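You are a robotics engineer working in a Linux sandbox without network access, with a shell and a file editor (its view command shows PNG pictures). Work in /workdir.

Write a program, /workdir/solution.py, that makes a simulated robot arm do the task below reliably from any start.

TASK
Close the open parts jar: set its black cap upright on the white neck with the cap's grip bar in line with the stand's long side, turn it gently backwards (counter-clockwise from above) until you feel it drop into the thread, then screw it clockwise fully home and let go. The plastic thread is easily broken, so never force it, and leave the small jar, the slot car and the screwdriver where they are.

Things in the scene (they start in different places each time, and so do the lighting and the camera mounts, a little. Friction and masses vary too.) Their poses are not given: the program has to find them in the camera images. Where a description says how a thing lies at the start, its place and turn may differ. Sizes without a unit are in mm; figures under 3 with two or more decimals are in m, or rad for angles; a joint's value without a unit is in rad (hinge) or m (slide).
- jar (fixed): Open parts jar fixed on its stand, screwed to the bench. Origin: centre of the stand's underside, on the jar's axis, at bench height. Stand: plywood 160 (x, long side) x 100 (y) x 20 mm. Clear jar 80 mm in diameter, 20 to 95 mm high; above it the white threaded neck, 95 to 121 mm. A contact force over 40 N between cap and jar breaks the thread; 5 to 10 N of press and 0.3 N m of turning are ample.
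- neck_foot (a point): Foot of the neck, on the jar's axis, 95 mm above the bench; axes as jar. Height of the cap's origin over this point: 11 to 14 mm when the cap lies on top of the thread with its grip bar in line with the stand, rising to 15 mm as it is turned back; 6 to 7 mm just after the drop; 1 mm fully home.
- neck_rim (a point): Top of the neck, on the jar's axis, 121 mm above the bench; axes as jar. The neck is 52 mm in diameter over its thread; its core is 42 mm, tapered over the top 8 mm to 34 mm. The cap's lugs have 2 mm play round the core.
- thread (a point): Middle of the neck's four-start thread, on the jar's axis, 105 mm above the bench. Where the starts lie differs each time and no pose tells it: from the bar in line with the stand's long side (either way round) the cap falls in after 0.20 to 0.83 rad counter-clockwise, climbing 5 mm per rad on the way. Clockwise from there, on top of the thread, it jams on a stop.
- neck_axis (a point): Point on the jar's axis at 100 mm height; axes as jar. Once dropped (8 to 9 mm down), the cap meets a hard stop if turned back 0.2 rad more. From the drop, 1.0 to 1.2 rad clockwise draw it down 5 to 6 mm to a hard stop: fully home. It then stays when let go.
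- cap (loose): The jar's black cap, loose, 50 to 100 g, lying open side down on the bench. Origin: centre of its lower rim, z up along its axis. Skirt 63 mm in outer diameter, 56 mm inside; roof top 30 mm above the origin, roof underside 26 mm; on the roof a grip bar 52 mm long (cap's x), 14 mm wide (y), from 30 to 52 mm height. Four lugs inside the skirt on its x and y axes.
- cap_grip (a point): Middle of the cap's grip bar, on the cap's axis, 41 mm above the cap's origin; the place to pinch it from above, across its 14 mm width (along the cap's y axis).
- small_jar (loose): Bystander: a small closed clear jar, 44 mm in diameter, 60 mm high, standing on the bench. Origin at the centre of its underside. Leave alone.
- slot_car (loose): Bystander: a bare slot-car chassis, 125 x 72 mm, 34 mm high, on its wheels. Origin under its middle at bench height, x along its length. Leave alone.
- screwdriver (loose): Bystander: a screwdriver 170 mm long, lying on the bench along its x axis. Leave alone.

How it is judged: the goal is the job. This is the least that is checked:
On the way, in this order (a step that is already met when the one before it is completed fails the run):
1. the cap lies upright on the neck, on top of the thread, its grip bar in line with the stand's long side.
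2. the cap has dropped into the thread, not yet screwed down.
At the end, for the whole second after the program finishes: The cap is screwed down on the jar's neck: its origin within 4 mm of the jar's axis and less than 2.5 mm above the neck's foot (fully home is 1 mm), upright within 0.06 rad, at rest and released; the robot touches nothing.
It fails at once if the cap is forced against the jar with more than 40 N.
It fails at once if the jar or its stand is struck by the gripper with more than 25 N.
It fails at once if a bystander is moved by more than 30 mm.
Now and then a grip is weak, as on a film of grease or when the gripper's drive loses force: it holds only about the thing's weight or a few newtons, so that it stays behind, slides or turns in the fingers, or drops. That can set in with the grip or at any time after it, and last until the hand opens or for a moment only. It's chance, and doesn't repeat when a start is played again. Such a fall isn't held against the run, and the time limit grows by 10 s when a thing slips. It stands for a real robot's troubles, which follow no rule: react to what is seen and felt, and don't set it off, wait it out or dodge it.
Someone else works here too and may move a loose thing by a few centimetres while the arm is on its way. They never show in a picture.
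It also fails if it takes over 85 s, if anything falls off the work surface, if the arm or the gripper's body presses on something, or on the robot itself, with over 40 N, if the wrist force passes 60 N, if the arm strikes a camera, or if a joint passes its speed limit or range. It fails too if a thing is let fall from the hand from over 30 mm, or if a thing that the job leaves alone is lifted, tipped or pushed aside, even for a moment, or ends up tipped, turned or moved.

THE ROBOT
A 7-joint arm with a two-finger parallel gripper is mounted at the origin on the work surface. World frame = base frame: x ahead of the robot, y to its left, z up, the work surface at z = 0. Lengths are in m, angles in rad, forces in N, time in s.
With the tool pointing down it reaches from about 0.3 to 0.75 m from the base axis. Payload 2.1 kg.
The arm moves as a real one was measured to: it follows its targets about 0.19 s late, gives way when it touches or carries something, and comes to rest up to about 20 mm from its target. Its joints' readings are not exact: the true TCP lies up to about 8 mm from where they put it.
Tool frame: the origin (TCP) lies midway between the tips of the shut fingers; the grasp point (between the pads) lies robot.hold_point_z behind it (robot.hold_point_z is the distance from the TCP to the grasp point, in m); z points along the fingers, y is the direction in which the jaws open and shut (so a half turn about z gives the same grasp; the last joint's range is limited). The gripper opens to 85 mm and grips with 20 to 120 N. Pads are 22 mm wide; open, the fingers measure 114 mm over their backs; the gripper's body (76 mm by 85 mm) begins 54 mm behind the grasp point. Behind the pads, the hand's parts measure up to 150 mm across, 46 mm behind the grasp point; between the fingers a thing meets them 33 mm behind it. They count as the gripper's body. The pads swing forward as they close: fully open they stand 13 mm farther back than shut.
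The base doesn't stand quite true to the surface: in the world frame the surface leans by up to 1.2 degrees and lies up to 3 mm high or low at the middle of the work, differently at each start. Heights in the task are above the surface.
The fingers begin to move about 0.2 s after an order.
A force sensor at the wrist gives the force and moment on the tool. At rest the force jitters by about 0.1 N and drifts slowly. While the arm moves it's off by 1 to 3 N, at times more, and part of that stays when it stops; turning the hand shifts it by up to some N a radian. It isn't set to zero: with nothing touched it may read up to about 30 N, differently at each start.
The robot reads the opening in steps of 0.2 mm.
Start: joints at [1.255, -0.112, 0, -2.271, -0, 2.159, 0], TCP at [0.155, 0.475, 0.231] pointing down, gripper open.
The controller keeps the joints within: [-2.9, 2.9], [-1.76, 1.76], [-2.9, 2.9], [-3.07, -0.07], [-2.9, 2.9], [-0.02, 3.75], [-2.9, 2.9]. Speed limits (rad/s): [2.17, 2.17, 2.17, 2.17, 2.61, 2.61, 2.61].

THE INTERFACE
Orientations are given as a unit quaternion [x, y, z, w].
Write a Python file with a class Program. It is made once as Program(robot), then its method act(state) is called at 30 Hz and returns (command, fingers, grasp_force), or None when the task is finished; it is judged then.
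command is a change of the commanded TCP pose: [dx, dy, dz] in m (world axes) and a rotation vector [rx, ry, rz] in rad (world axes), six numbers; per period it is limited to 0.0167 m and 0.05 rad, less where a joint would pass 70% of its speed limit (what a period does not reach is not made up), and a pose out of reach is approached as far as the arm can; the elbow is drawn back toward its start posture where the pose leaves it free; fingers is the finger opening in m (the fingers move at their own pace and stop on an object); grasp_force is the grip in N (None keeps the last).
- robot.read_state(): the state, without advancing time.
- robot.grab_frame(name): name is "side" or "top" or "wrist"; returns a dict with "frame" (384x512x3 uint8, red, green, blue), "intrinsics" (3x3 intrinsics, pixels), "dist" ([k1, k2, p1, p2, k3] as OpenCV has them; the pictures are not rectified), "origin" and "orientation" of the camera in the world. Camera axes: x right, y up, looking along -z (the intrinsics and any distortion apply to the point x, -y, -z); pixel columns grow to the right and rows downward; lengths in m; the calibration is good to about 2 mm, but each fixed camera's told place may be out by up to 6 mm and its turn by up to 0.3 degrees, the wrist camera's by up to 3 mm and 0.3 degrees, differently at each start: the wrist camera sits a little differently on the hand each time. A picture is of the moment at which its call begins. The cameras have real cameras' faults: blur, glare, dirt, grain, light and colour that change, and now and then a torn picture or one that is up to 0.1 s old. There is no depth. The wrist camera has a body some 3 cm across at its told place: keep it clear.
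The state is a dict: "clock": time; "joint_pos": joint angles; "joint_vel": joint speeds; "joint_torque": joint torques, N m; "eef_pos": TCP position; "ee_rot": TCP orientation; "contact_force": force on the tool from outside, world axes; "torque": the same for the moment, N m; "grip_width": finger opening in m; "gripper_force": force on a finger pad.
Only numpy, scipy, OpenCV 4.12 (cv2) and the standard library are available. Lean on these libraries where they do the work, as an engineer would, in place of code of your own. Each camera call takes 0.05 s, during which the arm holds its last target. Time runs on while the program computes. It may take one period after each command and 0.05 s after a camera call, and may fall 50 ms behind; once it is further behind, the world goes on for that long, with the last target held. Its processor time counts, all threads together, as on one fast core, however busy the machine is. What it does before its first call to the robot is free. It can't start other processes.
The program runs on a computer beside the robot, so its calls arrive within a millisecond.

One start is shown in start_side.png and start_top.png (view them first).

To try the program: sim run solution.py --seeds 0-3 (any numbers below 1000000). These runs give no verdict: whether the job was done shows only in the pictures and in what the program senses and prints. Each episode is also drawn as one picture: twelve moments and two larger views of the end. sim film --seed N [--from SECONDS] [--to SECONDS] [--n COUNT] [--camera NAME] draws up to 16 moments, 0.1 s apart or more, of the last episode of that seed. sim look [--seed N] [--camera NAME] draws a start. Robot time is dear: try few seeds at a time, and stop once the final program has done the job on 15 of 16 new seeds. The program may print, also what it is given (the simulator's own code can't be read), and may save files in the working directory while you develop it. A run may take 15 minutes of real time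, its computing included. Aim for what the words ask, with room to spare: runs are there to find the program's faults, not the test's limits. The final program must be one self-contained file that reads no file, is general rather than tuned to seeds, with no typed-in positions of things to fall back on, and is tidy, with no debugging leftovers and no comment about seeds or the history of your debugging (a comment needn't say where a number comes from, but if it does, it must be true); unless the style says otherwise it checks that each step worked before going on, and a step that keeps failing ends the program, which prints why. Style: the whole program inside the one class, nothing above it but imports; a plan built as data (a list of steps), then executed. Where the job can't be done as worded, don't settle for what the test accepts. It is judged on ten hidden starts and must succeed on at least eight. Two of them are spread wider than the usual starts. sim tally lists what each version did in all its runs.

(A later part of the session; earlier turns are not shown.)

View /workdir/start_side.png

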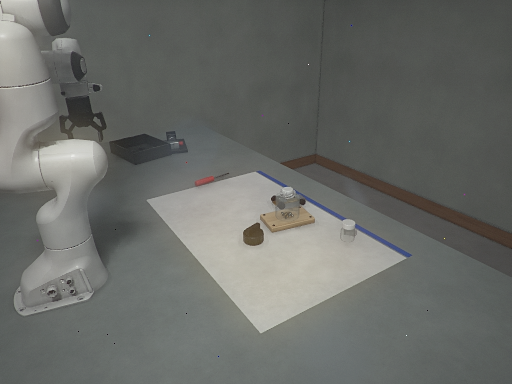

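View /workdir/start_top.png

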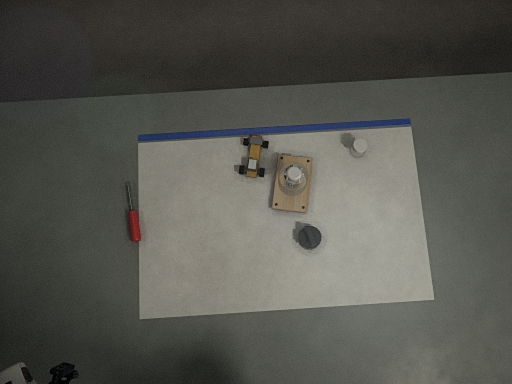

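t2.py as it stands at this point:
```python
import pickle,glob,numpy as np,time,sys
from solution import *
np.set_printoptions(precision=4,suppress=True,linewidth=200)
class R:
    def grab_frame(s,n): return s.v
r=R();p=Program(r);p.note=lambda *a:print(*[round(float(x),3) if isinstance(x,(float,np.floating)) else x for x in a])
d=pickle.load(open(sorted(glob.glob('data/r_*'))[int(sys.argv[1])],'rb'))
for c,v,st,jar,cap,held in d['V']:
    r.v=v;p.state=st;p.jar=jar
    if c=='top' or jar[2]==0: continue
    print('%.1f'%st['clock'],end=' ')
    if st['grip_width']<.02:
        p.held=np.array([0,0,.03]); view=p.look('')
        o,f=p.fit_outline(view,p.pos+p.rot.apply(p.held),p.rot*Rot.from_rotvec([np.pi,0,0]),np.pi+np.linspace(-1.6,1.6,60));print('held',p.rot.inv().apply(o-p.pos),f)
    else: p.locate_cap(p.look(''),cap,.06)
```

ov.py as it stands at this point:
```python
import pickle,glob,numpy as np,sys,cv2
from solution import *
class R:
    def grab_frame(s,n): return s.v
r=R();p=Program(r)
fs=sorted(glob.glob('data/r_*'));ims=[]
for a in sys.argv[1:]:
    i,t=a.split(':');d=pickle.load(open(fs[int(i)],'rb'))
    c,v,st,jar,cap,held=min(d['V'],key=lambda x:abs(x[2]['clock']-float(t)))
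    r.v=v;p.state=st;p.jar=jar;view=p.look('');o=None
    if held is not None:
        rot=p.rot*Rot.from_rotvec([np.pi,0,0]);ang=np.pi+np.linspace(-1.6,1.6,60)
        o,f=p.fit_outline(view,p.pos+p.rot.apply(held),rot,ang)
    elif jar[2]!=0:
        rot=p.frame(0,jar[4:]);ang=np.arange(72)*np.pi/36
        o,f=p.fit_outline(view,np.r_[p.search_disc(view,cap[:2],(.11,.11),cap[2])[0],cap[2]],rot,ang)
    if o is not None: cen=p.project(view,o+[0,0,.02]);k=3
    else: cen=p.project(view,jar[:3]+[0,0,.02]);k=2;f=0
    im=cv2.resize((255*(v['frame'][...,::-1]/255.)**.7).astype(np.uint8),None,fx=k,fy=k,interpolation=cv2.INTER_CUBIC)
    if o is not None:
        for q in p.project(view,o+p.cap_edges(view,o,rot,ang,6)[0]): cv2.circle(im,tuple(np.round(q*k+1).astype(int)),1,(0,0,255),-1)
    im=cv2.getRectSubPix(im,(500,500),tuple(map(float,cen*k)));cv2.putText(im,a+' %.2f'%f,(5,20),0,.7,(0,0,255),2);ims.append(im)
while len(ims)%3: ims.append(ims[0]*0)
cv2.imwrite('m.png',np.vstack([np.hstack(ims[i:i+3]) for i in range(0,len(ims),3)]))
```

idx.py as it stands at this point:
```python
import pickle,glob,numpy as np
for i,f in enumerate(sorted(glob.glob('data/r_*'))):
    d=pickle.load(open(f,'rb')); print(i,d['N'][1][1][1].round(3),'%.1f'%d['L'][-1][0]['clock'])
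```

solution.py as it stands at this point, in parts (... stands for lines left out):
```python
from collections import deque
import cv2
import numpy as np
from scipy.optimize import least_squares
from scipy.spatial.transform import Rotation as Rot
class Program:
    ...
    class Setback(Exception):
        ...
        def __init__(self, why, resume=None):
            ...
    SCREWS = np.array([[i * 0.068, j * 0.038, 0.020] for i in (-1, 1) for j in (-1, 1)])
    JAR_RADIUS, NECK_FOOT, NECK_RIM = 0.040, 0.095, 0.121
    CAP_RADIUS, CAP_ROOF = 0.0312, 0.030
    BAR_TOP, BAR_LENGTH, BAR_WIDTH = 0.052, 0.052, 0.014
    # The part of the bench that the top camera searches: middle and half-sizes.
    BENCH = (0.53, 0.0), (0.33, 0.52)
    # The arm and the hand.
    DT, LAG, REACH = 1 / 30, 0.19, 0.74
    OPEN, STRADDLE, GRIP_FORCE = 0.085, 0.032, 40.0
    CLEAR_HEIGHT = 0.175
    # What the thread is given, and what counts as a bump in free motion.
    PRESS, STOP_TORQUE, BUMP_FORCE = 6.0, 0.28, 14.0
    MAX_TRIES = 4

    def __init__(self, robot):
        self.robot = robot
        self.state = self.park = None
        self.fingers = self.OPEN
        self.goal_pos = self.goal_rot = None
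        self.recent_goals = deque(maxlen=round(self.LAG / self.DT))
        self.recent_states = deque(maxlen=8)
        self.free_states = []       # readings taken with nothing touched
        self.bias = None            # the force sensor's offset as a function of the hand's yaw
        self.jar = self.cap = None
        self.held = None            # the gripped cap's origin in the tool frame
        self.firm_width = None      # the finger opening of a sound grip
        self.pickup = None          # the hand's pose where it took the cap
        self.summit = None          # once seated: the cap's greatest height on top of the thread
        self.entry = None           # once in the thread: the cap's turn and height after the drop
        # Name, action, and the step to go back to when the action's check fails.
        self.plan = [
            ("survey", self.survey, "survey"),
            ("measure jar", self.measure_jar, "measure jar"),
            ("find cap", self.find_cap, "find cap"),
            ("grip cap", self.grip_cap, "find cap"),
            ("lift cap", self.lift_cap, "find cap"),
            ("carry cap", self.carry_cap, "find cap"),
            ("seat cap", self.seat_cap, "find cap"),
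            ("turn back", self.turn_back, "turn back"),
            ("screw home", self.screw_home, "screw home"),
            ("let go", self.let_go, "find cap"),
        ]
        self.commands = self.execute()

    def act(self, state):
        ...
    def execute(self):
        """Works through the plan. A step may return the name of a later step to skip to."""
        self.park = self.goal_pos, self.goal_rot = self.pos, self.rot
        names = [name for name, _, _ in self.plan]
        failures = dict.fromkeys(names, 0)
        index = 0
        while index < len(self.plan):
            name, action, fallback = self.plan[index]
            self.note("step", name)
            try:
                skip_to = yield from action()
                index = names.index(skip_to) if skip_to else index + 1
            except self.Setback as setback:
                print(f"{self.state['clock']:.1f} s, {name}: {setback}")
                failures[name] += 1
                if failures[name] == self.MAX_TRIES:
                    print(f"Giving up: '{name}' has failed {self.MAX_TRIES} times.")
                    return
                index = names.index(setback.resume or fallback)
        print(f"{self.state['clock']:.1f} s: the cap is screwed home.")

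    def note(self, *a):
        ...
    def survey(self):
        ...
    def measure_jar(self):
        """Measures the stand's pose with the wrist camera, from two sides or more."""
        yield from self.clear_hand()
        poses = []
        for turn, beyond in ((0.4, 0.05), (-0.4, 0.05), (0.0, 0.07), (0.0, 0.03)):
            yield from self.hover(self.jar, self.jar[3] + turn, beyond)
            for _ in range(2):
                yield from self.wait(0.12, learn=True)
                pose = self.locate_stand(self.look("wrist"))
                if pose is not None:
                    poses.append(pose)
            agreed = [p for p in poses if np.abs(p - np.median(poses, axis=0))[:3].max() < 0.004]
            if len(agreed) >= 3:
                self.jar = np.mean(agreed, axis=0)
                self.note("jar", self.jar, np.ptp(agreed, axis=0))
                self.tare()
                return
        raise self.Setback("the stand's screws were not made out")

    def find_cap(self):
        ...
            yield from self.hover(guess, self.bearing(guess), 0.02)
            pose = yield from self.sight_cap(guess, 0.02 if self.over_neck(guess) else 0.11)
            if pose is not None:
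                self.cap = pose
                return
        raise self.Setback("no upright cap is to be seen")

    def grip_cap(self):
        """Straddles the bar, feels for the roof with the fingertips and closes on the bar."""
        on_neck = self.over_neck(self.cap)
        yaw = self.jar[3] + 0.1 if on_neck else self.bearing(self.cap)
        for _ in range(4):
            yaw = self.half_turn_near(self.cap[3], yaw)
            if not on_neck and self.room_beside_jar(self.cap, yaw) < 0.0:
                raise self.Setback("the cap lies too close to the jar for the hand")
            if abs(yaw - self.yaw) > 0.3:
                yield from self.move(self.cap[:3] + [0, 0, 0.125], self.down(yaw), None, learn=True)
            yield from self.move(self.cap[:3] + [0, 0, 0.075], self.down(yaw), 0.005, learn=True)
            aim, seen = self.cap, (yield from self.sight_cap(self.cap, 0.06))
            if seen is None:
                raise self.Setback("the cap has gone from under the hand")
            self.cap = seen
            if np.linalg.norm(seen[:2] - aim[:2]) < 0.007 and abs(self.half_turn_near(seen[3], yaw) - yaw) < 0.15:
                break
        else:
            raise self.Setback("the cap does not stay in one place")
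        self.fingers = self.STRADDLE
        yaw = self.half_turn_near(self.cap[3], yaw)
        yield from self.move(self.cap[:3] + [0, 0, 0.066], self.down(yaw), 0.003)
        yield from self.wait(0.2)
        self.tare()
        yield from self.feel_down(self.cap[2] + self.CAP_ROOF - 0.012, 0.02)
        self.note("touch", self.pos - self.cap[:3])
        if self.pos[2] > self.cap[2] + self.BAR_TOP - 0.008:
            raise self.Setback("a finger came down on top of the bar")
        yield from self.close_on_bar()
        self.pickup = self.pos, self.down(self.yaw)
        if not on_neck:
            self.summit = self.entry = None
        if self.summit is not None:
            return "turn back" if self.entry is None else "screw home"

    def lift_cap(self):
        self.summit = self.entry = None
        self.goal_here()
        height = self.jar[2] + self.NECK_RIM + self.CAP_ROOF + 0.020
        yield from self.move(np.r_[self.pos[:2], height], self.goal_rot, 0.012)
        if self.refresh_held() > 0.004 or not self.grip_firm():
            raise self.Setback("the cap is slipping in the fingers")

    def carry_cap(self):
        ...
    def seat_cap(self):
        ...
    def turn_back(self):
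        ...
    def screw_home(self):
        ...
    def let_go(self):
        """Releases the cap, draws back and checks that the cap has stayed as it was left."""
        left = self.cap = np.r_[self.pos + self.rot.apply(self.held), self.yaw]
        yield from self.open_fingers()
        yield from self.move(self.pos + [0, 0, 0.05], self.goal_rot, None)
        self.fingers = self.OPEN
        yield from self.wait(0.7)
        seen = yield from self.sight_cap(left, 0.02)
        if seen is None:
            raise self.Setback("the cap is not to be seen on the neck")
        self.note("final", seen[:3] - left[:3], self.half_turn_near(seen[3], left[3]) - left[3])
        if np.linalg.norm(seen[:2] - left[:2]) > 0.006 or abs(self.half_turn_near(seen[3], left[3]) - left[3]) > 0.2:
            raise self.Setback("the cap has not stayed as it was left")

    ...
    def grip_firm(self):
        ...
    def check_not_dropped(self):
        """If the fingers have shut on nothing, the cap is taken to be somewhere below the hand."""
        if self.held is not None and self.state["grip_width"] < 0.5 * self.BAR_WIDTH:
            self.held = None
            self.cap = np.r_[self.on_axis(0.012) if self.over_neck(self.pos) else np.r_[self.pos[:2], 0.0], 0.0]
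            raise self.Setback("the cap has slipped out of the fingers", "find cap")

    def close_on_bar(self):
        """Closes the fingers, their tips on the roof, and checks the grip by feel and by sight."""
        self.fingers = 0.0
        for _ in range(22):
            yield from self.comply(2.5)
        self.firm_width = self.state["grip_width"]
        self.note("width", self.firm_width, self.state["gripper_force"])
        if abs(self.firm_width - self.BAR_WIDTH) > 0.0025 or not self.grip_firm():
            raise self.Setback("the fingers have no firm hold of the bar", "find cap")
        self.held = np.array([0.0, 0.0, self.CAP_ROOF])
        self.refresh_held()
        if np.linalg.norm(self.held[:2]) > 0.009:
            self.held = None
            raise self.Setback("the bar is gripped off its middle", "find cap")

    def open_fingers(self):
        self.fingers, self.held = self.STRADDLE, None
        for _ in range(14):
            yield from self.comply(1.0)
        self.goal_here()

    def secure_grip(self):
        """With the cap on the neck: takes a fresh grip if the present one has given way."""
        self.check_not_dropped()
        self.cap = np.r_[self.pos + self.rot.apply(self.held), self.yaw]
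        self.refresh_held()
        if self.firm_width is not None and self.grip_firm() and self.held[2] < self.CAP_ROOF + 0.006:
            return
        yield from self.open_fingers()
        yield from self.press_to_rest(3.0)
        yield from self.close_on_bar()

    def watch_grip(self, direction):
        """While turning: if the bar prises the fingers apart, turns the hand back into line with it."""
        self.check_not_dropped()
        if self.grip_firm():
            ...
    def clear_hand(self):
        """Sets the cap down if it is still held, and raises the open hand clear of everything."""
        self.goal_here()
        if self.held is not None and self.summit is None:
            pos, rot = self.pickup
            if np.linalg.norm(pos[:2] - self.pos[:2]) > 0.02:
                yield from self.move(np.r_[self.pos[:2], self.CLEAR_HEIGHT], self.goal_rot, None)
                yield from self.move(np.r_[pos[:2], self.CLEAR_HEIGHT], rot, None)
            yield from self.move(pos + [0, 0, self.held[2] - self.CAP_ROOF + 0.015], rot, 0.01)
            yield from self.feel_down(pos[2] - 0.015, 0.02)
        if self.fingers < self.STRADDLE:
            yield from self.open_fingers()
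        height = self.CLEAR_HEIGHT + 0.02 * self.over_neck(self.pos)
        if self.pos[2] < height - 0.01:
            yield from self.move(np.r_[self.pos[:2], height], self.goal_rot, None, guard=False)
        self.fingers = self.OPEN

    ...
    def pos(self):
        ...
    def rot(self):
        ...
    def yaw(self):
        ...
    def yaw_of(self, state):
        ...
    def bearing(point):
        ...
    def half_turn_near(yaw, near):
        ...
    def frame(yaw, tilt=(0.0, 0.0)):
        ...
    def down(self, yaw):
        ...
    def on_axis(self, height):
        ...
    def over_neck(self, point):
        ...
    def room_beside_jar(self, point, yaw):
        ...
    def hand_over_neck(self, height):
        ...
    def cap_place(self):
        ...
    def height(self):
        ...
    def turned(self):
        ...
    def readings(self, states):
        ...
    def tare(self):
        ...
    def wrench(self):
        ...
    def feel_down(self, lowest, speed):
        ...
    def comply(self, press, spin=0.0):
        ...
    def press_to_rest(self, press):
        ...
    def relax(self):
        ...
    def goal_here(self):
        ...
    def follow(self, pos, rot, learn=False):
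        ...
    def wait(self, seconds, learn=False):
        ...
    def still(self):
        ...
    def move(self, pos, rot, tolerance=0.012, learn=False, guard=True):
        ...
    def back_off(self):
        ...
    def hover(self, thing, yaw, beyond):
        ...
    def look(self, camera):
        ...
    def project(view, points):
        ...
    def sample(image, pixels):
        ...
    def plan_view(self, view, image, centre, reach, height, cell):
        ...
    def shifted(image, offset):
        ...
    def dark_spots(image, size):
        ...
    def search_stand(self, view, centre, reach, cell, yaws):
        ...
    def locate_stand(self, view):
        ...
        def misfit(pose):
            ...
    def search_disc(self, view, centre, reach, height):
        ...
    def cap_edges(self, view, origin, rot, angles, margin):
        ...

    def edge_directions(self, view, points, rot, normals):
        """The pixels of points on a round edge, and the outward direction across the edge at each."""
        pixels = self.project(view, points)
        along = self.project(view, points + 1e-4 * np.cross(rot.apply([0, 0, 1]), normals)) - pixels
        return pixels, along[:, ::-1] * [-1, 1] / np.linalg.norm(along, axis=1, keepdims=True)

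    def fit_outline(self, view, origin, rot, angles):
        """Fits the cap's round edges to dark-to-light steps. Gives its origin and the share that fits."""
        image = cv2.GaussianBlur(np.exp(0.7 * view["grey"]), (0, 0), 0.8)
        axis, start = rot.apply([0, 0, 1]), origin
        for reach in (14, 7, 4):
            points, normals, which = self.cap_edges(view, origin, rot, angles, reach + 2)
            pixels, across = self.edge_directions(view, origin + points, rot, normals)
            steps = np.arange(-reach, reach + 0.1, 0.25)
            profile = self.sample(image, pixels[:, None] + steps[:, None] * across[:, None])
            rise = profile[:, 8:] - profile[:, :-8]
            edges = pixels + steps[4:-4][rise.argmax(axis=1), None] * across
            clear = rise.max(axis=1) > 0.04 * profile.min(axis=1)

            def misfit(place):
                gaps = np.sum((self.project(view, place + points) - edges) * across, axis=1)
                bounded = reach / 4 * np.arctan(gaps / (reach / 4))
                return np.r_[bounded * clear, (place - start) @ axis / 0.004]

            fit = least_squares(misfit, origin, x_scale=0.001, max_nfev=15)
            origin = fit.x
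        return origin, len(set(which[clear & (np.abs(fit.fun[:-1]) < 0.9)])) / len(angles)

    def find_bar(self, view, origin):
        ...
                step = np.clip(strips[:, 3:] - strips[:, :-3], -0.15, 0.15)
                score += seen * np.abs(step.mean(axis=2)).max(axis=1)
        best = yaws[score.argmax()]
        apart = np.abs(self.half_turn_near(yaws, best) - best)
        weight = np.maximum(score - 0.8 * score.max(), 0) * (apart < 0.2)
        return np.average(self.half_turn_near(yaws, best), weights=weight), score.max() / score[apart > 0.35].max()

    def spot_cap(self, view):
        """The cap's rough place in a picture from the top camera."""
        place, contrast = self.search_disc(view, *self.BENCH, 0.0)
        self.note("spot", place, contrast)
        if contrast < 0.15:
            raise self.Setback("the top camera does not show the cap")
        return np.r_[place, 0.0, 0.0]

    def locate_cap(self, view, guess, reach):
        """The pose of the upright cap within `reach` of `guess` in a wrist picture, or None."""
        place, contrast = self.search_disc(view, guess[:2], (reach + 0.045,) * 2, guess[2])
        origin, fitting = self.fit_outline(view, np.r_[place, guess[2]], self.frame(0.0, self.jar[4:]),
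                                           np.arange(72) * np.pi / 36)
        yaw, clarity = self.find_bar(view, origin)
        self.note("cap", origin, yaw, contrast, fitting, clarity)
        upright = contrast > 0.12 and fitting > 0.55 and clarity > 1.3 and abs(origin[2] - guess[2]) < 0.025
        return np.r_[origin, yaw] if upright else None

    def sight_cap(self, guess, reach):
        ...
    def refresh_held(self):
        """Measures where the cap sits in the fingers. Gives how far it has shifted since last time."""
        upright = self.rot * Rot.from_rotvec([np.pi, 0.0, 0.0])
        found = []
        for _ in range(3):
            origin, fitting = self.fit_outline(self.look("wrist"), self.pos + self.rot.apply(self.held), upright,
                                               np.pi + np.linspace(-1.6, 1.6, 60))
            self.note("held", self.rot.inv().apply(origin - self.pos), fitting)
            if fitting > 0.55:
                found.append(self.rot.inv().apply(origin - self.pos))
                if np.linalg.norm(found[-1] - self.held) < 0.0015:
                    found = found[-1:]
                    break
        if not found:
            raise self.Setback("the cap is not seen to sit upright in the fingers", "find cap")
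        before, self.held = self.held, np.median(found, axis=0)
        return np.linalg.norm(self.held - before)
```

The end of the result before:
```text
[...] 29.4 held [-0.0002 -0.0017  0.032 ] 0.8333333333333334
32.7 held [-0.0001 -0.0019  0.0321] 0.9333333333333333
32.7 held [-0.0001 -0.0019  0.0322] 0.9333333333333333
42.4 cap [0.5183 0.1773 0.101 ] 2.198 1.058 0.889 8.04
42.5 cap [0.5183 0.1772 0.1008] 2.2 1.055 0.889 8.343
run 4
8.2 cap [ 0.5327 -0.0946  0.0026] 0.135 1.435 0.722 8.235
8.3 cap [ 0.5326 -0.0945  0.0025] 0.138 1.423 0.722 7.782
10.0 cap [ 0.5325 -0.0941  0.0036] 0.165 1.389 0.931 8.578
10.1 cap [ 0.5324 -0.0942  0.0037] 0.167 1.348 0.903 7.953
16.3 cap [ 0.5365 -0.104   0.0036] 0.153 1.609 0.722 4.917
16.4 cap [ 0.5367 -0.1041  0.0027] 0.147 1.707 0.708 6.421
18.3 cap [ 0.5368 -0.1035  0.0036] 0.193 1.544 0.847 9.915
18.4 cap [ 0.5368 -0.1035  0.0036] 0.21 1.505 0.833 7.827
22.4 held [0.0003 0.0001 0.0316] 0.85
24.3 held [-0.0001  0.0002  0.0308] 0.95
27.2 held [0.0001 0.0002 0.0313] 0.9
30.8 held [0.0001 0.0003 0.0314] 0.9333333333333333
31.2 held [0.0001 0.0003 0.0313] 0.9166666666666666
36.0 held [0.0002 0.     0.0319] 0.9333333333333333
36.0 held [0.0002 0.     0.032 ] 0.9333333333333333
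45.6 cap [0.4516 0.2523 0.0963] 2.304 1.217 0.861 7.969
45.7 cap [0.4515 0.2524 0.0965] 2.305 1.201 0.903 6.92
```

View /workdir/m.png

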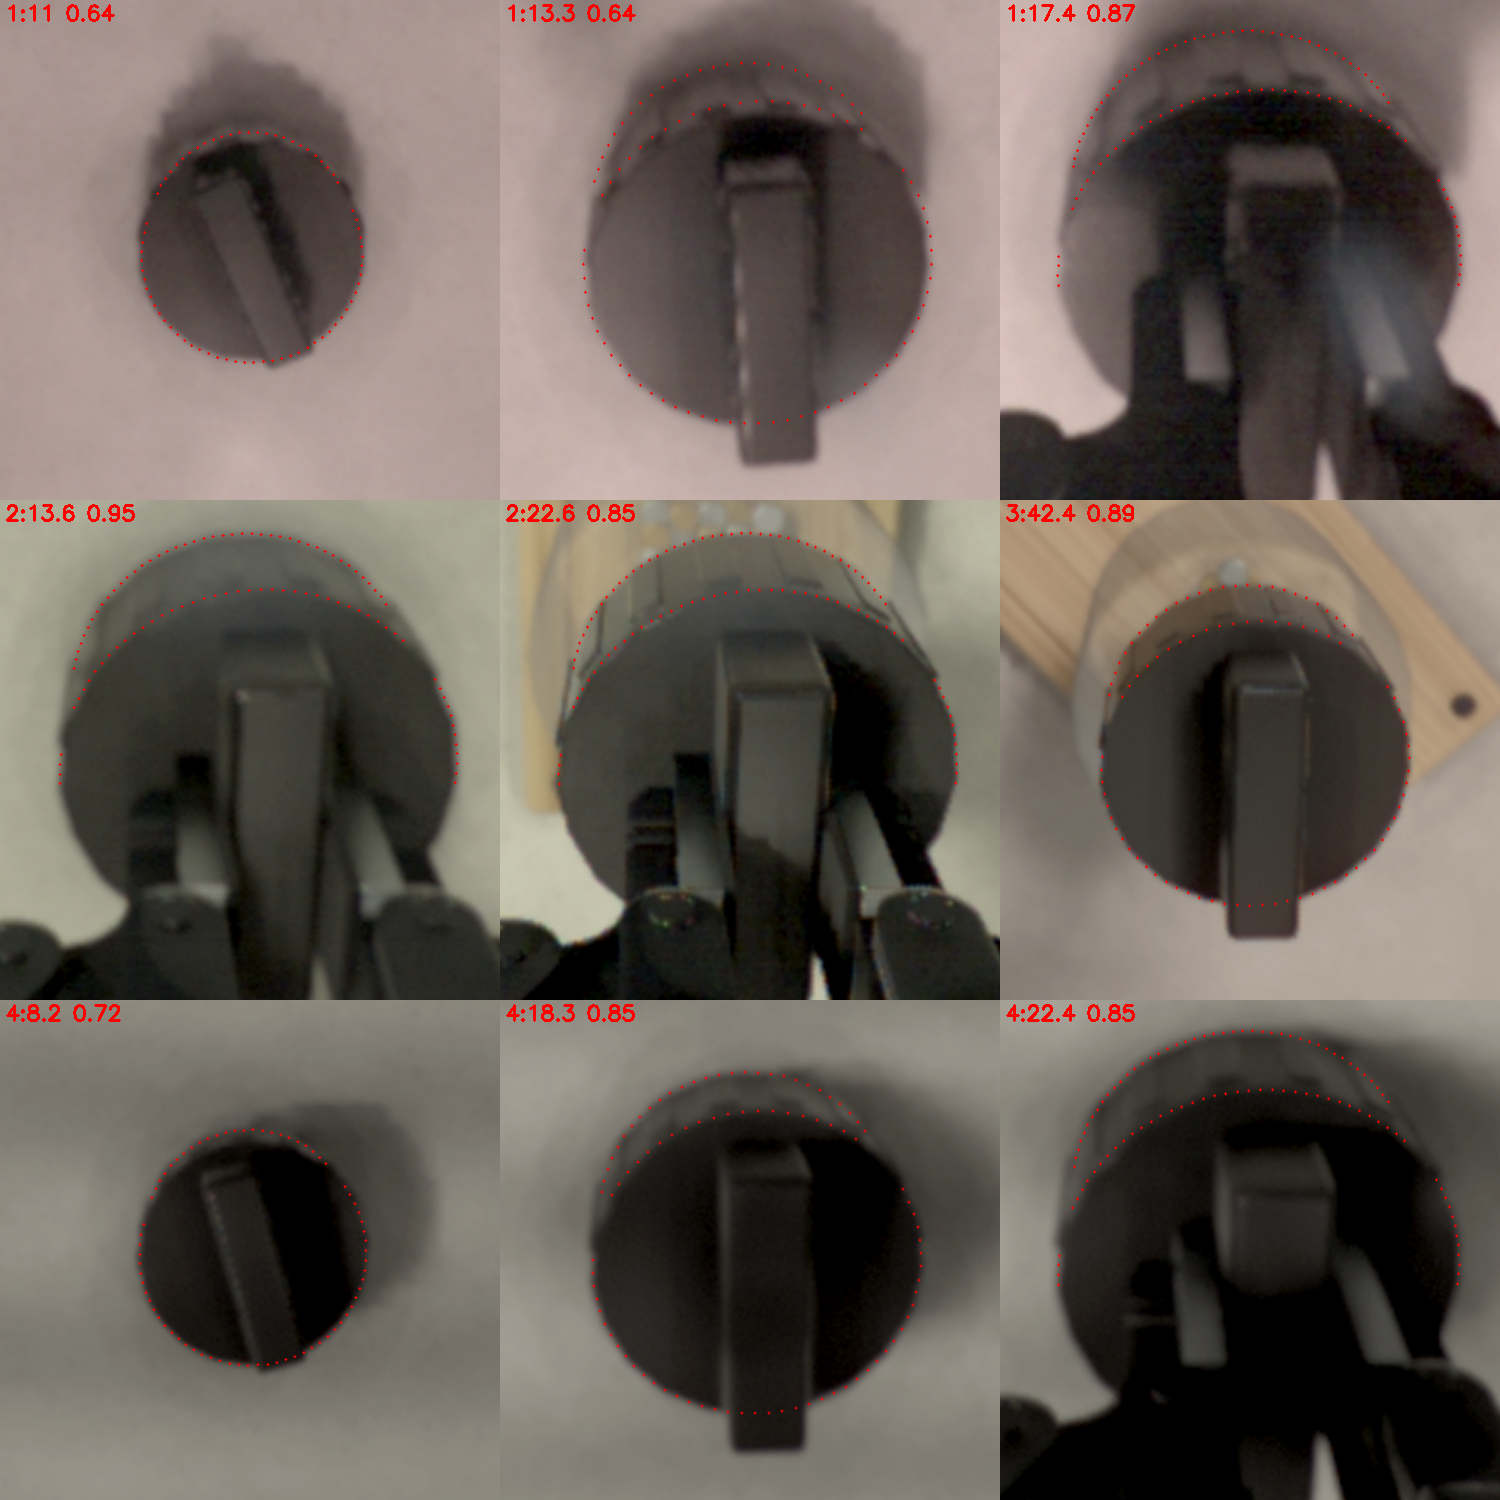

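```bash
cd /workdir; python3 - <<'E'
s=open('solution.py').read()
a=s.index("    def fit_outline"); b=s.index("    def spot_cap")
s=s[:a]+'''    def match_outline(self, view, image, origin, rot, angles):
        """The place near `origin` where the cap's round edges best cover dark-to-light steps."""
        gradient = np.dstack([cv2.Sobel(image, cv2.CV_32F, dx, 1 - dx, scale=1 / 8) for dx in (1, 0)])
        gradient /= np.linalg.norm(gradient, axis=2, keepdims=True) + 0.015 * image[..., None]
        points, normals, _ = self.cap_edges(view, origin, rot, angles, 1.0)
        _, across = self.edge_directions(view, origin + points, rot, normals)
        ray, axis = origin - view["origin"], rot.apply([0, 0, 1])
        sideways = np.arange(-0.009, 0.0091, 0.00075)
        shifts = rot.apply(np.stack(np.meshgrid(sideways, sideways, [0.0]), axis=-1).reshape(-1, 3))
        places = np.vstack([origin + rise * ray / (ray @ axis) + shifts for rise in np.arange(-0.012, 0.0121, 0.004)])
        steps = np.sum(self.sample(gradient, self.project(view, places[:, None] + points)) * across, axis=2)
        return places[np.sum(np.maximum(steps, 0) ** 2, axis=1).argmax()]

    def fit_outline(self, view, origin, rot, angles):
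        """Fits the cap's round edges to the picture. Gives its origin and the share of them that fits."""
        image = cv2.GaussianBlur(np.exp(0.7 * view["grey"]), (0, 0), 0.8)
        axis, expected = rot.apply([0, 0, 1]), origin
        origin = self.match_outline(view, image, origin, rot, angles)
        steps = np.arange(-4, 4.1, 0.25)
        for _ in range(2):
            points, normals, which = self.cap_edges(view, origin, rot, angles, 2.5)
            pixels, across = self.edge_directions(view, origin + points, rot, normals)
            profile = self.sample(image, pixels[:, None] + steps[:, None] * across[:, None])
            rise = profile[:, 8:] - profile[:, :-8]
            edges = pixels + steps[4:-4][rise.argmax(axis=1), None] * across
            clear = rise.max(axis=1) > 0.04 * profile.min(axis=1)

            def misfit(place):
                gaps = np.sum((self.project(view, place + points) - edges) * across, axis=1)
                return np.r_[np.arctan(gaps) * clear, (place - expected) @ axis / 0.004]

            fit = least_squares(misfit, origin, x_scale=0.001, max_nfev=15)
            origin = fit.x
        return origin, len(set(which[clear & (np.abs(fit.fun[:-1]) < 0.9)])) / len(angles)

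    def find_bar(self, view, origin):
        """The bar's yaw, from the straight edges on top of the cap, and how clearly it stands out."""
        image = cv2.GaussianBlur(view["grey"], (0, 0), 0.7) - cv2.GaussianBlur(view["grey"], (0, 0), 2.0)
        patch = np.stack(np.meshgrid(np.linspace(-0.018, 0.018, 37), np.linspace(-0.013, 0.013, 53),
                                     [(self.CAP_ROOF + self.BAR_TOP) / 2]), axis=-1)[:, :, 0]
        yaws = np.arange(0, np.pi, 0.015)
        profiles = [self.sample(image, self.project(view, origin + patch @ self.frame(yaw).as_matrix().T)).mean(axis=1)
                    for yaw in yaws]
        sharpness = np.mean(np.diff(profiles, axis=1) ** 2, axis=1)
        best = yaws[sharpness.argmax()]
        apart = np.abs(self.half_turn_near(yaws, best) - best)
        return best, np.sqrt(sharpness.max() / sharpness[apart > 0.35].max())

'''+s[b:]
open('solution.py','w').write(s)
E
for i in 0 1 2 3 4; do echo run $i; python3 t2.py $i; done;  python3 ov.py 1:11 1:13.3 1:17.4 2:13.6 2:22.6 3:42.4 4:8.2 4:18.3 4:22.4
```

```text
run 0
8.9 cap [ 0.4322 -0.1591  0.0017] 1.98 1.213 0.944 7.085
11.6 cap [ 0.43   -0.1584  0.0021] 1.98 1.068 0.889 8.164
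13.4 cap [ 0.4301 -0.1584  0.0017] 1.98 1.095 0.875 6.039
17.6 held [-0.0008  0.0021  0.0337] 0.9333333333333333
19.4 held [-0.0011  0.0021  0.0329] 0.95
23.0 held [-0.0011  0.002   0.033 ] 0.9
28.8 held [-0.001  0.002  0.033] 0.9166666666666666
34.5 held [-0.0011  0.0021  0.0332] 0.95
42.3 held [-0.0009  0.0021  0.0333] 0.9
44.5 cap [ 0.6348 -0.0279  0.0974] 2.385 1.218 0.875 9.999
run 1
11.0 cap [ 0.6306 -0.2538  0.0048] 0.03 0.83 0.819 2.627
11.1 cap [ 0.6306 -0.2538  0.0049] 0.03 0.844 0.806 2.771
13.3 cap [ 0.6298 -0.2527  0.0062] 0.045 0.741 0.694 3.369
13.4 cap [ 0.63   -0.2527  0.006 ] 0.045 0.756 0.722 3.261
17.4 held [-0.0005 -0.0002  0.031 ] 0.9333333333333333
17.4 held [-0.0004 -0.0003  0.0312] 0.9166666666666666
17.4 held [-0.0006 -0.0002  0.0309] 0.9
run 2
8.3 cap [ 0.5334 -0.2013 -0.0001] 2.985 0.811 0.847 4.113
8.4 cap [ 0.5333 -0.2013  0.0002] 3.0 0.815 0.819 4.741
10.0 cap [ 0.5331 -0.2008 -0.0007] 2.985 0.971 0.917 8.746
10.2 cap [ 0.5331 -0.2008 -0.0006] 2.985 0.945 0.903 7.086
13.6 held [-0.0013 -0.0009  0.0332] 0.95
13.6 held [-0.0013 -0.0009  0.0333] 0.95
13.6 held [-0.0012 -0.0009  0.0332] 0.95
15.6 held [-0.0014 -0.001   0.0326] 0.95
18.2 held [-0.0013 -0.001   0.033 ] 0.8666666666666667
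22.6 held [-0.0013 -0.001   0.0331] 0.85
23.0 held [-0.0012 -0.0011  0.0331] 0.8333333333333334
26.9 held [-0.0012 -0.001   0.033 ] 0.9166666666666666
26.9 held [-0.0011 -0.001   0.0331] 0.9166666666666666
36.7 cap [0.4207 0.0991 0.0916] 2.07 0.903 0.889 5.998
36.8 cap [0.4207 0.0992 0.0917] 2.055 0.905 0.875 6.923
run 3
11.9 cap [ 0.6032 -0.1053  0.0014] 1.485 1.199 0.958 3.248
12.0 cap [ 0.603  -0.1052  0.0023] 1.455 1.203 0.958 4.16
15.7 cap [ 0.6049 -0.1077  0.0024] 1.47 1.145 0.889 4.849
15.8 cap [ 0.6049 -0.1076  0.0024] 1.485 1.121 0.917 5.144
19.5 held [-0.0002 -0.0014  0.0309] 0.9166666666666666
19.5 held [-0.0002 -0.0014  0.0309] 0.9166666666666666
19.5 held [-0.0002 -0.0014  0.0308] 0.9166666666666666
21.5 held [-0.0004 -0.0014  0.0303] 0.9666666666666667
24.0 held [-0.0003 -0.0016  0.0316] 0.8833333333333333
28.9 held [-0.0002 -0.0017  0.0321] 0.85
29.4 held [-0.0002 -0.0017  0.0321] 0.85
32.7 held [-0.0002 -0.0019  0.032 ] 0.9
32.7 held [-0.0001 -0.0018  0.032 ] 0.9333333333333333
42.4 cap [0.5183 0.1773 0.101 ] 2.19 1.058 0.889 4.879
42.5 cap [0.5183 0.1772 0.1009] 2.19 1.055 0.903 6.352
run 4
8.2 cap [ 0.5326 -0.0947  0.0026] 0.135 1.435 0.819 7.183
8.3 cap [ 0.5324 -0.0946  0.0032] 0.135 1.423 0.847 6.52
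10.0 cap [ 0.5325 -0.0941  0.0034] 0.15 1.389 0.931 5.42
10.1 cap [ 0.5325 -0.0942  0.0036] 0.15 1.348 0.931 5.402
16.3 cap [ 0.5366 -0.1041  0.0033] 0.165 1.609 0.847 4.953
16.4 cap [ 0.5366 -0.1041  0.0032] 0.165 1.707 0.861 5.092
18.3 cap [ 0.5368 -0.1035  0.0036] 0.195 1.544 0.875 6.915
18.4 cap [ 0.5368 -0.1035  0.0036] 0.195 1.505 0.875 6.728
22.4 held [0.0004 0.0001 0.0317] 0.9
24.3 held [-0.0001  0.0002  0.0308] 0.95
27.2 held [0.0001 0.0002 0.0312] 0.9
30.8 held [0.0001 0.0002 0.0314] 0.9333333333333333
31.2 held [0.0001 0.0002 0.0314] 0.9333333333333333
36.0 held [ 0.0002 -0.      0.0322] 0.9333333333333333
36.0 held [0.0002 0.     0.032 ] 0.95
45.6 cap [0.4515 0.2524 0.0964] 2.295 1.217 0.861 6.989
45.7 cap [0.4515 0.2523 0.0964] 2.295 1.201 0.903 7.075
```

```bash
cd /workdir; python3 - <<'E'
s=open('solution.py').read()
def rep(a,b):
    global s
    assert s.count(a)==1,a
    s=s.replace(a,b)
rep("((0.4, 0.05), (-0.4, 0.05), (0.0, 0.07), (0.0, 0.03))","((0.4, 0.035), (-0.4, 0.035), (0.0, 0.045), (0.0, 0.02))")
rep('''            ("grip cap", self.grip_cap''','''            ("make room", self.make_room, "find cap"),
            ("grip cap", self.grip_cap''')
rep('''    def grip_cap(self):''','''    def make_room(self):
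        """If the jar is in the hand's way, takes the bar by its ends and shifts the cap away from it."""
        if self.over_neck(self.cap) or self.room_beside_jar(self.cap, self.cap[3]) > 0.005:
            return None
        yaw = self.half_turn_near(self.cap[3] + np.pi / 2, self.bearing(self.cap))
        if self.room_beside_jar(self.cap, yaw) < -0.003:
            raise self.Setback("the cap lies too close to the jar for the hand")
        self.fingers = self.BAR_LENGTH + 0.018
        yield from self.move(self.cap[:3] + [0, 0, 0.13], self.down(yaw), 0.004)
        yield from self.move(self.cap[:3] + [0, 0, 0.07], self.down(yaw), 0.003)
        yield from self.move(self.cap[:3] + [0, 0, self.CAP_ROOF + 0.005], self.down(yaw), 0.003)
        self.fingers = self.BAR_LENGTH - 0.012
        yield from self.wait(0.6)
        if abs(self.state["grip_width"] - self.BAR_LENGTH) > 0.005:
            raise self.Setback("the fingers missed the ends of the bar")
        away = self.cap[:2] - self.jar[:2]
        self.cap[:2] = self.jar[:2] + 0.13 * away / np.linalg.norm(away)
        yield from self.move(self.goal_pos + [0, 0, 0.010], self.goal_rot, None)
        yield from self.move(np.r_[self.cap[:2], self.goal_pos[2]], self.goal_rot)
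        yield from self.feel_down(-0.01, 0.02)
        self.cap[2] = 0.0
        return "find cap"

    def grip_cap(self):''')
rep('''        """Works through the plan. A step may return the name of a later step to skip to."""''','''        """Works through the plan. A step may return the name of the step to go on from."""''')
rep('''                skip_to = yield from action()
                index = names.index(skip_to) if skip_to else index + 1''','''                follower = yield from action()
                index = names.index(follower) if follower else index + 1''')
rep('''                raise self.Setback("the cap lies too close to the jar for the hand")
            if abs(yaw - self.yaw)''','''                raise self.Setback("the jar is in the hand's way")
            if abs(yaw - self.yaw)''')
rep('''        yield from self.close_on_bar()
        self.pickup = self.pos, self.down(self.yaw)
        if not on_neck:
            self.summit = self.entry = None
        if self.summit is not None:
            return "turn back" if self.entry is None else "screw home"
''','''        if not on_neck:
            self.pickup, self.summit, self.entry = (self.pos, self.goal_rot), None, None
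        yield from self.close_on_bar()
        if self.summit is None:
            return None
        return "turn back" if self.entry is None else "screw home"
''')
rep('''        if self.refresh_held() > 0.004 or not self.grip_firm():
            raise''','''        slipping = self.refresh_held() > 0.004 or not self.grip_firm()
        if slipping and not self.over_neck(self.pos):
            raise''')
a=s.index("    def close_on_bar"); b=s.index("    def secure_grip")
s=s[:a]+'''    def close_on_bar(self):
        """Closes the fingers, their tips on the roof, and checks the grip by feel and by sight."""
        for _ in range(3):
            self.fingers = 0.0
            for _ in range(22):
                yield from self.comply(2.5)
            self.firm_width = self.state["grip_width"]
            self.note("width", self.firm_width, self.state["gripper_force"])
            if abs(self.firm_width - self.BAR_WIDTH) > 0.003:
                raise self.Setback("the fingers have not closed on the bar", "find cap")
            if self.grip_firm():
                break
            print(f"{self.state['clock']:.1f} s: the grip is weak; taking it again.")
            yield from self.open_fingers(self.STRADDLE)
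        else:
            raise self.Setback("the grip stays weak", "find cap")
        self.held = np.array([0.0, 0.0, self.CAP_ROOF])
        self.refresh_held()
        if np.linalg.norm(self.held[:2]) > 0.009:
            raise self.Setback("the bar is gripped off its middle", "find cap")

    def open_fingers(self, opening):
        self.fingers, self.held = opening, None
        for _ in range(14):
            yield from self.comply(0.0)
        self.goal_here()

'''+s[b:]
rep('''        yield from self.open_fingers()
        yield from self.move(self.pos + [0, 0, 0.05]''','''        yield from self.open_fingers(self.RELEASE)
        yield from self.move(self.pos + [0, 0, 0.05]''')
rep('''        if self.firm_width is not None and self.grip_firm() and self.held[2] < self.CAP_ROOF + 0.006:
            return
        yield from self.open_fingers()''','''        if self.grip_firm() and self.held[2] < self.CAP_ROOF + 0.007:
            return
        yield from self.open_fingers(self.STRADDLE)''')
rep('''        if self.fingers < self.STRADDLE:
            yield from self.open_fingers()
''','''        if self.fingers < self.OPEN:
            yield from self.open_fingers(min(self.OPEN, max(self.RELEASE, self.state["grip_width"] + 0.02)))
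''')
rep("OPEN, STRADDLE, GRIP_FORCE = 0.085, 0.032, 40.0","OPEN, RELEASE, STRADDLE, GRIP_FORCE = 0.085, 0.048, 0.032, 40.0")
rep("CLEAR_HEIGHT = 0.175","CLEAR_HEIGHT = 0.180")
rep("clarity > 1.3","clarity > 1.5")
rep("fitting > 0.55 and clarity","fitting > 0.5 and clarity")
rep("            if fitting > 0.55:","            if fitting > 0.5:")
open('solution.py','w').write(s)
E
cat > flt.sh <<'E'
grep -v -E ' step | held | stand fit | cap \[| spot | survey |drawn, pic|printed:'
E
cat solution.py dev_tail.py > dev.py; time sim run dev.py --seeds 14-21 > o1.txt; sh flt.sh < o1.txt
```

```text
seed 14: ran (49.99 s, 0.72 s of it while the program computed)
  peaks (forces smoothed over 0.04 s; joint_speed as a share of its limit): {'wrist_N': 8.02, 'joint_speed': 0.42}
    7.0 jar [ 0.6819  0.146   0.0056  0.2694 -0.0097 -0.0153] [0.001  0.0009 0.0005 0.0006 0.0055 0.004 ]
    13.3 s, grip cap: the cap has gone from under the hand
    20.7 touch [-0.0012  0.0006  0.0309]
    21.5 width 0.013 41.0486
    31.0 seat touch [-0.0003  0.0002  0.01  ]
    31.9 seated [0.0003 0.0003 0.0095] 0.0198
    38.6 dropped [-0.0029  0.0015  0.0038] 0.6726 0.008
    45.9 stop [ 0.0008  0.0002 -0.0017] -0.4045 1.0771 0.0055
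    48.6 final [ 0.0002 -0.0007  0.0001] 0.0033
    48.6 s: the cap is screwed home.
seed 15: ran (44.89 s, 0.72 s of it while the program computed)
  peaks (forces smoothed over 0.04 s; joint_speed as a share of its limit): {'wrist_N': 9.22, 'joint_speed': 0.45}
    5.9 jar [ 0.5072  0.1981  0.0056 -0.3832  0.0255 -0.0153] [0.002  0.0007 0.0004 0.0023 0.0207 0.0099]
    15.0 touch [-0.0011  0.0004  0.0278]
    15.7 width 0.013 40.4055
    25.4 seat touch [-0.0005 -0.0006  0.0104]
    26.5 seated [ 0.0001 -0.0004  0.0106] 0.0149
    33.1 dropped [-0.0009  0.0004  0.0041] 0.6658 0.0085
    40.8 stop [-0.0015  0.0017 -0.0014] -0.4477 1.1135 0.0055
    43.5 final [-0.0014 -0.0002  0.0016] 0.0687
    43.5 s: the cap is screwed home.
seed 16: ran (41.48 s, 0.64 s of it while the program computed)
  peaks (forces smoothed over 0.04 s; joint_speed as a share of its limit): {'wrist_N': 8.19, 'joint_speed': 0.47}; upsets: ['cap was moved 20 mm at 2.9 s']
    6.4 jar [ 0.5733 -0.0067  0.009  -0.1409 -0.0118 -0.0047] [0.0001 0.0019 0.0002 0.0007 0.013  0.0032]
    13.8 touch [ 0.0005 -0.0003  0.0303]
    14.6 width 0.0133 41.455
    23.1 seat touch [ 0.0004 -0.0002  0.0095]
    23.9 seated [ 0.0004 -0.0002  0.0092] 0.0189
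    30.4 dropped [-0.002   0.0009  0.0044] 0.647 0.007
    37.4 stop [-0.0005 -0.0007 -0.0013] -0.416 1.0631 0.0057
    40.1 final [ 0.0003 -0.0006  0.0001] 0.0196
    40.1 s: the cap is screwed home.
seed 17: ran (41.07 s, 0.43 s of it while the program computed)
  peaks (forces smoothed over 0.04 s; joint_speed as a share of its limit): {'wrist_N': 8.17, 'joint_speed': 0.44}
    7.7 jar [ 0.6651  0.0152  0.0082 -0.1275  0.0123 -0.0158] [0.0005 0.0011 0.0002 0.0007 0.0078 0.001 ]
    15.6 touch [ 0.0006 -0.0006  0.0305]
    16.4 width 0.013 40.6589
    24.8 seat touch [-0.0012 -0.0005  0.0114]
    25.9 seated [-0.0006 -0.0005  0.0112] 0.0195
    29.9 dropped [ 0.0004 -0.0007  0.0039] 0.4052 0.0082
    37.1 stop [ 0.0007  0.0005 -0.0015] -0.6678 1.073 0.0053
    39.7 final [ 0.0003 -0.0006 -0.0004] 0.004
    39.7 s: the cap is screwed home.
seed 18: ran (47.02 s, 0.75 s of it while the program computed)
  peaks (forces smoothed over 0.04 s; joint_speed as a share of its limit): {'wrist_N': 8.71, 'joint_speed': 0.52}; upsets: ['cap was moved 35 mm at 7.3 s']
    6.1 jar [ 0.5496  0.1152  0.0076 -0.3548 -0.0079 -0.0148] [0.0004 0.0021 0.0006 0.0009 0.0209 0.0082]
    16.4 touch [ 0.0009 -0.0003  0.0292]
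    17.2 width 0.0133 41.1432
    26.0 seat touch [-0.0002  0.0004  0.0096]
    27.2 seated [0.0004 0.0002 0.0095] 0.0199
    35.4 dropped [-0.0039  0.001   0.0052] 0.8887 0.0075
    42.7 stop [-0.0014 -0.001  -0.0005] -0.1939 1.0826 0.0056
    45.5 final [ 0.0021 -0.0001  0.0001] 0.0713
    45.5 s: the cap is screwed home.
seed 19: ran (41.73 s, 0.89 s of it while the program computed)
  peaks (forces smoothed over 0.04 s; joint_speed as a share of its limit): {'wrist_N': 9.71, 'joint_speed': 0.45}
    6.4 jar [ 0.5735  0.1853  0.0059 -0.3747  0.007  -0.0212] [0.0005 0.0001 0.0004 0.0006 0.0086 0.0065]
    14.7 touch [-0.0003  0.0005  0.0323]
    15.4 width 0.013 40.8543
    24.6 seat touch [ 0.     -0.0003  0.0107]
    25.5 seated [ 0.0003 -0.0002  0.0103] 0.0195
    30.1 dropped [-0.      0.0009  0.0038] 0.467 0.0079
    37.4 stop [-0.0002 -0.0005 -0.0018] -0.6072 1.0742 0.0056
    40.2 final [-0.0002 -0.0003  0.0006] 0.0098
    40.2 s: the cap is screwed home.
seed 20: ran (40.78 s, 0.64 s of it while the program computed)
  peaks (forces smoothed over 0.04 s; joint_speed as a share of its limit): {'wrist_N': 9.4, 'joint_speed': 0.45}; upsets: ['cap was moved 26 mm at 7.2 s']
    5.9 jar [ 0.4669  0.1302  0.0024  0.0001 -0.019  -0.0231] [0.0003 0.0009 0.0001 0.0011 0.0097 0.0046]
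    13.6 touch [-0.0003  0.0001  0.0303]
    14.3 width 0.013 41.6196
    22.6 seat touch [0.0001 0.0004 0.0116]
    23.4 seated [0.0005 0.0004 0.0114] 0.0194
    29.2 dropped [-0.0017 -0.0013  0.0055] 0.5332 0.0074
    36.6 stop [-0.     -0.0006 -0.0004] -0.5508 1.084 0.006
    39.3 final [ 0.0007 -0.0002 -0.0004] 0.0273
    39.3 s: the cap is screwed home.
seed 21: ran (43.98 s, 0.7 s of it while the program computed)
  peaks (forces smoothed over 0.04 s; joint_speed as a share of its limit): {'wrist_N': 10.62, 'joint_speed': 0.45}
    6.9 jar [ 0.6408  0.0484  0.0057 -0.3465 -0.0249  0.0337] [0.0016 0.0006 0.0005 0.0029 0.0147 0.0361]
    15.5 touch [ 0.0006 -0.0001  0.0319]
    16.2 width 0.0133 40.5866
    25.8 seat touch [0.0002 0.0003 0.0123]
    26.7 seated [-0.      0.0003  0.0125] 0.0191
    32.6 dropped [-0.0029 -0.002   0.0065] 0.6592 0.0073
    39.8 stop [-0.0015 -0.0009  0.0004] -0.413 1.0723 0.0061
    42.6 final [ 0.0016 -0.0001 -0.0011] 0.0736
    42.6 s: the cap is screwed home.
8 run

real	5m22.891s
user	0m0.089s
sys	0m0.048s
```

```bash
cd /workdir; python3 idx.py; grep -E 'seed .*ran|stand fit' o1.txt; sed -n '/seed 14: ran/,/touch/p' o1.txt
```

```text
0 [ 0.63  -0.018 -0.311] 44.5
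1 [0.673 0.155 0.319] 17.3
2 [ 0.408  0.102 -0.381] 36.8
3 [ 0.52   0.185 -0.171] 42.5
4 [ 0.448  0.255 -0.241] 45.7
5 [ 0.655  0.025 -0.101] 39.7
6 [ 0.563 -0.008 -0.101] 40.0
7 [ 0.5    0.205 -0.381] 43.4
8 [0.673 0.155 0.319] 48.5
9 [ 0.573  0.195 -0.381] 40.2
10 [0.46  0.127 0.039] 39.3
11 [ 0.543  0.122 -0.311] 45.5
12 [ 0.643  0.057 -0.311] 42.5
seed 14: ran (49.99 s, 0.72 s of it while the program computed)
    3.8 stand fit [ 0.6814  0.1464  0.0059  0.2695 -0.0104 -0.0167] 0.0442 0.6807
    4.0 stand fit [ 0.6815  0.1464  0.0057  0.2696 -0.0131 -0.0173] 0.1003 0.6817
    6.8 stand fit [ 0.6823  0.1456  0.0055  0.269  -0.0076 -0.0139] 0.119 0.6729
    7.0 stand fit [ 0.6824  0.1456  0.0054  0.2696 -0.0077 -0.0133] 0.1517 0.6746
seed 15: ran (44.89 s, 0.72 s of it while the program computed)
    3.4 stand fit [ 0.5081  0.1978  0.0056 -0.3841  0.0167 -0.0195] 0.5042 0.48
    3.6 stand fit [ 0.5081  0.1979  0.0057 -0.3842  0.0197 -0.0198] 0.4686 0.4826
    5.7 stand fit [ 0.5062  0.1984  0.0055 -0.3818  0.0281 -0.0122] 0.2439 0.4379
    5.9 stand fit [ 0.5062  0.1985  0.0054 -0.3827  0.0374 -0.0099] 0.2483 0.4396
seed 16: ran (41.48 s, 0.64 s of it while the program computed)
    4.1 stand fit [ 0.5733 -0.0058  0.0089 -0.1413 -0.0071 -0.0047] 0.1258 0.636
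    4.2 stand fit [ 0.5733 -0.0059  0.0091 -0.1406 -0.0134 -0.0026] 0.0417 0.6598
    6.2 stand fit [ 0.5734 -0.0075  0.0091 -0.1408 -0.0069 -0.0058] 0.1045 0.6644
    6.4 stand fit [ 0.5734 -0.0077  0.0089 -0.1411 -0.0198 -0.0055] 0.0923 0.6639
seed 17: ran (41.07 s, 0.43 s of it while the program computed)
    4.6 stand fit [ 0.6649  0.0146  0.0082 -0.1274  0.0096 -0.0158] 0.1642 0.674
    4.8 stand fit [ 0.6649  0.0146  0.0082 -0.128   0.0085 -0.0165] 0.0461 0.6718
    7.6 stand fit [ 0.6654  0.0157  0.0081 -0.1274  0.0146 -0.0157] 0.1192 0.659
    7.7 stand fit [ 0.6653  0.0157  0.0082 -0.1273  0.0163 -0.0154] 0.0872 0.6568
seed 18: ran (47.02 s, 0.75 s of it while the program computed)
    3.6 stand fit [ 0.5494  0.1163  0.0079 -0.3547  0.0031 -0.0187] 0.1035 0.6466
    3.8 stand fit [ 0.5494  0.1162  0.0079 -0.3545 -0.0007 -0.0176] 0.1222 0.6437
    5.9 stand fit [ 0.5497  0.1142  0.0073 -0.3549 -0.0178 -0.0105] 0.3392 0.6102
    6.1 stand fit [ 0.5498  0.1142  0.0074 -0.3553 -0.0161 -0.0125] 0.3068 0.6171
seed 19: ran (41.73 s, 0.89 s of it while the program computed)
    3.8 stand fit [ 0.5738  0.1854  0.0059 -0.3745  0.0042 -0.0216] 0.2196 0.6793
    4.0 stand fit [ 0.5737  0.1853  0.0062 -0.3749  0.0023 -0.0167] 0.1451 0.6831
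    6.2 stand fit [ 0.5732  0.1853  0.0057 -0.375   0.0107 -0.0231] 0.0989 0.6772
    6.4 stand fit [ 0.5732  0.1853  0.0058 -0.3744  0.0109 -0.0232] 0.1097 0.6817
seed 20: ran (40.78 s, 0.64 s of it while the program computed)
    3.4 stand fit [ 0.4668  0.1306  0.0024  0.0006 -0.0139 -0.0252] 0.1285 0.6755
    3.6 stand fit [ 0.4668  0.1305  0.0024  0.0004 -0.0173 -0.0246] 0.0932 0.6792
    5.7 stand fit [ 0.467   0.1297  0.0024 -0.0002 -0.0236 -0.0206] 0.1494 0.6871
    5.9 stand fit [ 0.4671  0.1297  0.0023 -0.0005 -0.0213 -0.0221] 0.124 0.6873
seed 21: ran (43.98 s, 0.7 s of it while the program computed)
    4.1 stand fit [ 0.6401  0.0482  0.0055 -0.345  -0.0303  0.0487] 0.2741 0.4986
    4.3 stand fit [ 0.64    0.0481  0.0057 -0.3456 -0.0317  0.052 ] 0.2954 0.5092
    6.7 stand fit [ 0.6415  0.0487  0.006  -0.3478 -0.017   0.0183] 0.3413 0.6421
    6.9 stand fit [ 0.6416  0.0487  0.0056 -0.3476 -0.0206  0.0159] 0.3497 0.6412
seed 14: ran (49.99 s, 0.72 s of it while the program computed)
  peaks (forces smoothed over 0.04 s; joint_speed as a share of its limit): {'wrist_N': 8.02, 'joint_speed': 0.42}
  printed:
    0.0 step survey
    0.1 survey [0.6725 0.155  0.3192] 0.6908
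    0.1 spot [ 0.6225 -0.2375] 0.6214
    0.1 step measure jar
    3.8 stand fit [ 0.6814  0.1464  0.0059  0.2695 -0.0104 -0.0167] 0.0442 0.6807
    4.0 stand fit [ 0.6815  0.1464  0.0057  0.2696 -0.0131 -0.0173] 0.1003 0.6817
    6.8 stand fit [ 0.6823  0.1456  0.0055  0.269  -0.0076 -0.0139] 0.119 0.6729
    7.0 stand fit [ 0.6824  0.1456  0.0054  0.2696 -0.0077 -0.0133] 0.1517 0.6746
    7.0 jar [ 0.6819  0.146   0.0056  0.2694 -0.0097 -0.0153] [0.001  0.0009 0.0005 0.0006 0.0055 0.004 ]
    7.0 step find cap
    9.9 cap [ 0.6307 -0.2537  0.0045] 0.03 0.8415 0.8194 3.4243
    10.1 cap [ 0.6306 -0.2537  0.0049] 0.03 0.8371 0.8333 2.7049
    10.1 step make room
    10.1 step grip cap
    12.7 cap [ 0.6276 -0.2532  0.0092] 0.045 0.8261 0.6111 4.4909
    12.8 cap [ 0.6301 -0.2526  0.0058] 0.03 0.8259 0.7778 5.6386
    12.9 cap [ 0.628  -0.253   0.0086] 0.045 0.8387 0.7083 5.5109
    13.1 cap [ 0.63   -0.2526  0.006 ] 0.045 0.8272 0.7639 7.9595
    13.3 s, grip cap: the cap has gone from under the hand
    13.3 step find cap
    15.5 cap [ 0.6306 -0.2537  0.005 ] 0.015 0.9187 0.8056 3.1935
    15.7 cap [ 0.6309 -0.2538  0.0045] 0.03 0.9365 0.75 3.2166
    15.7 step make room
    15.7 step grip cap
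    17.7 cap [ 0.6303 -0.2526  0.0054] 0.03 0.8296 0.7639 5.6104
    17.8 cap [ 0.6303 -0.2526  0.0055] 0.045 0.8382 0.7778 5.6231
    20.7 touch [-0.0012  0.0006  0.0309]
```

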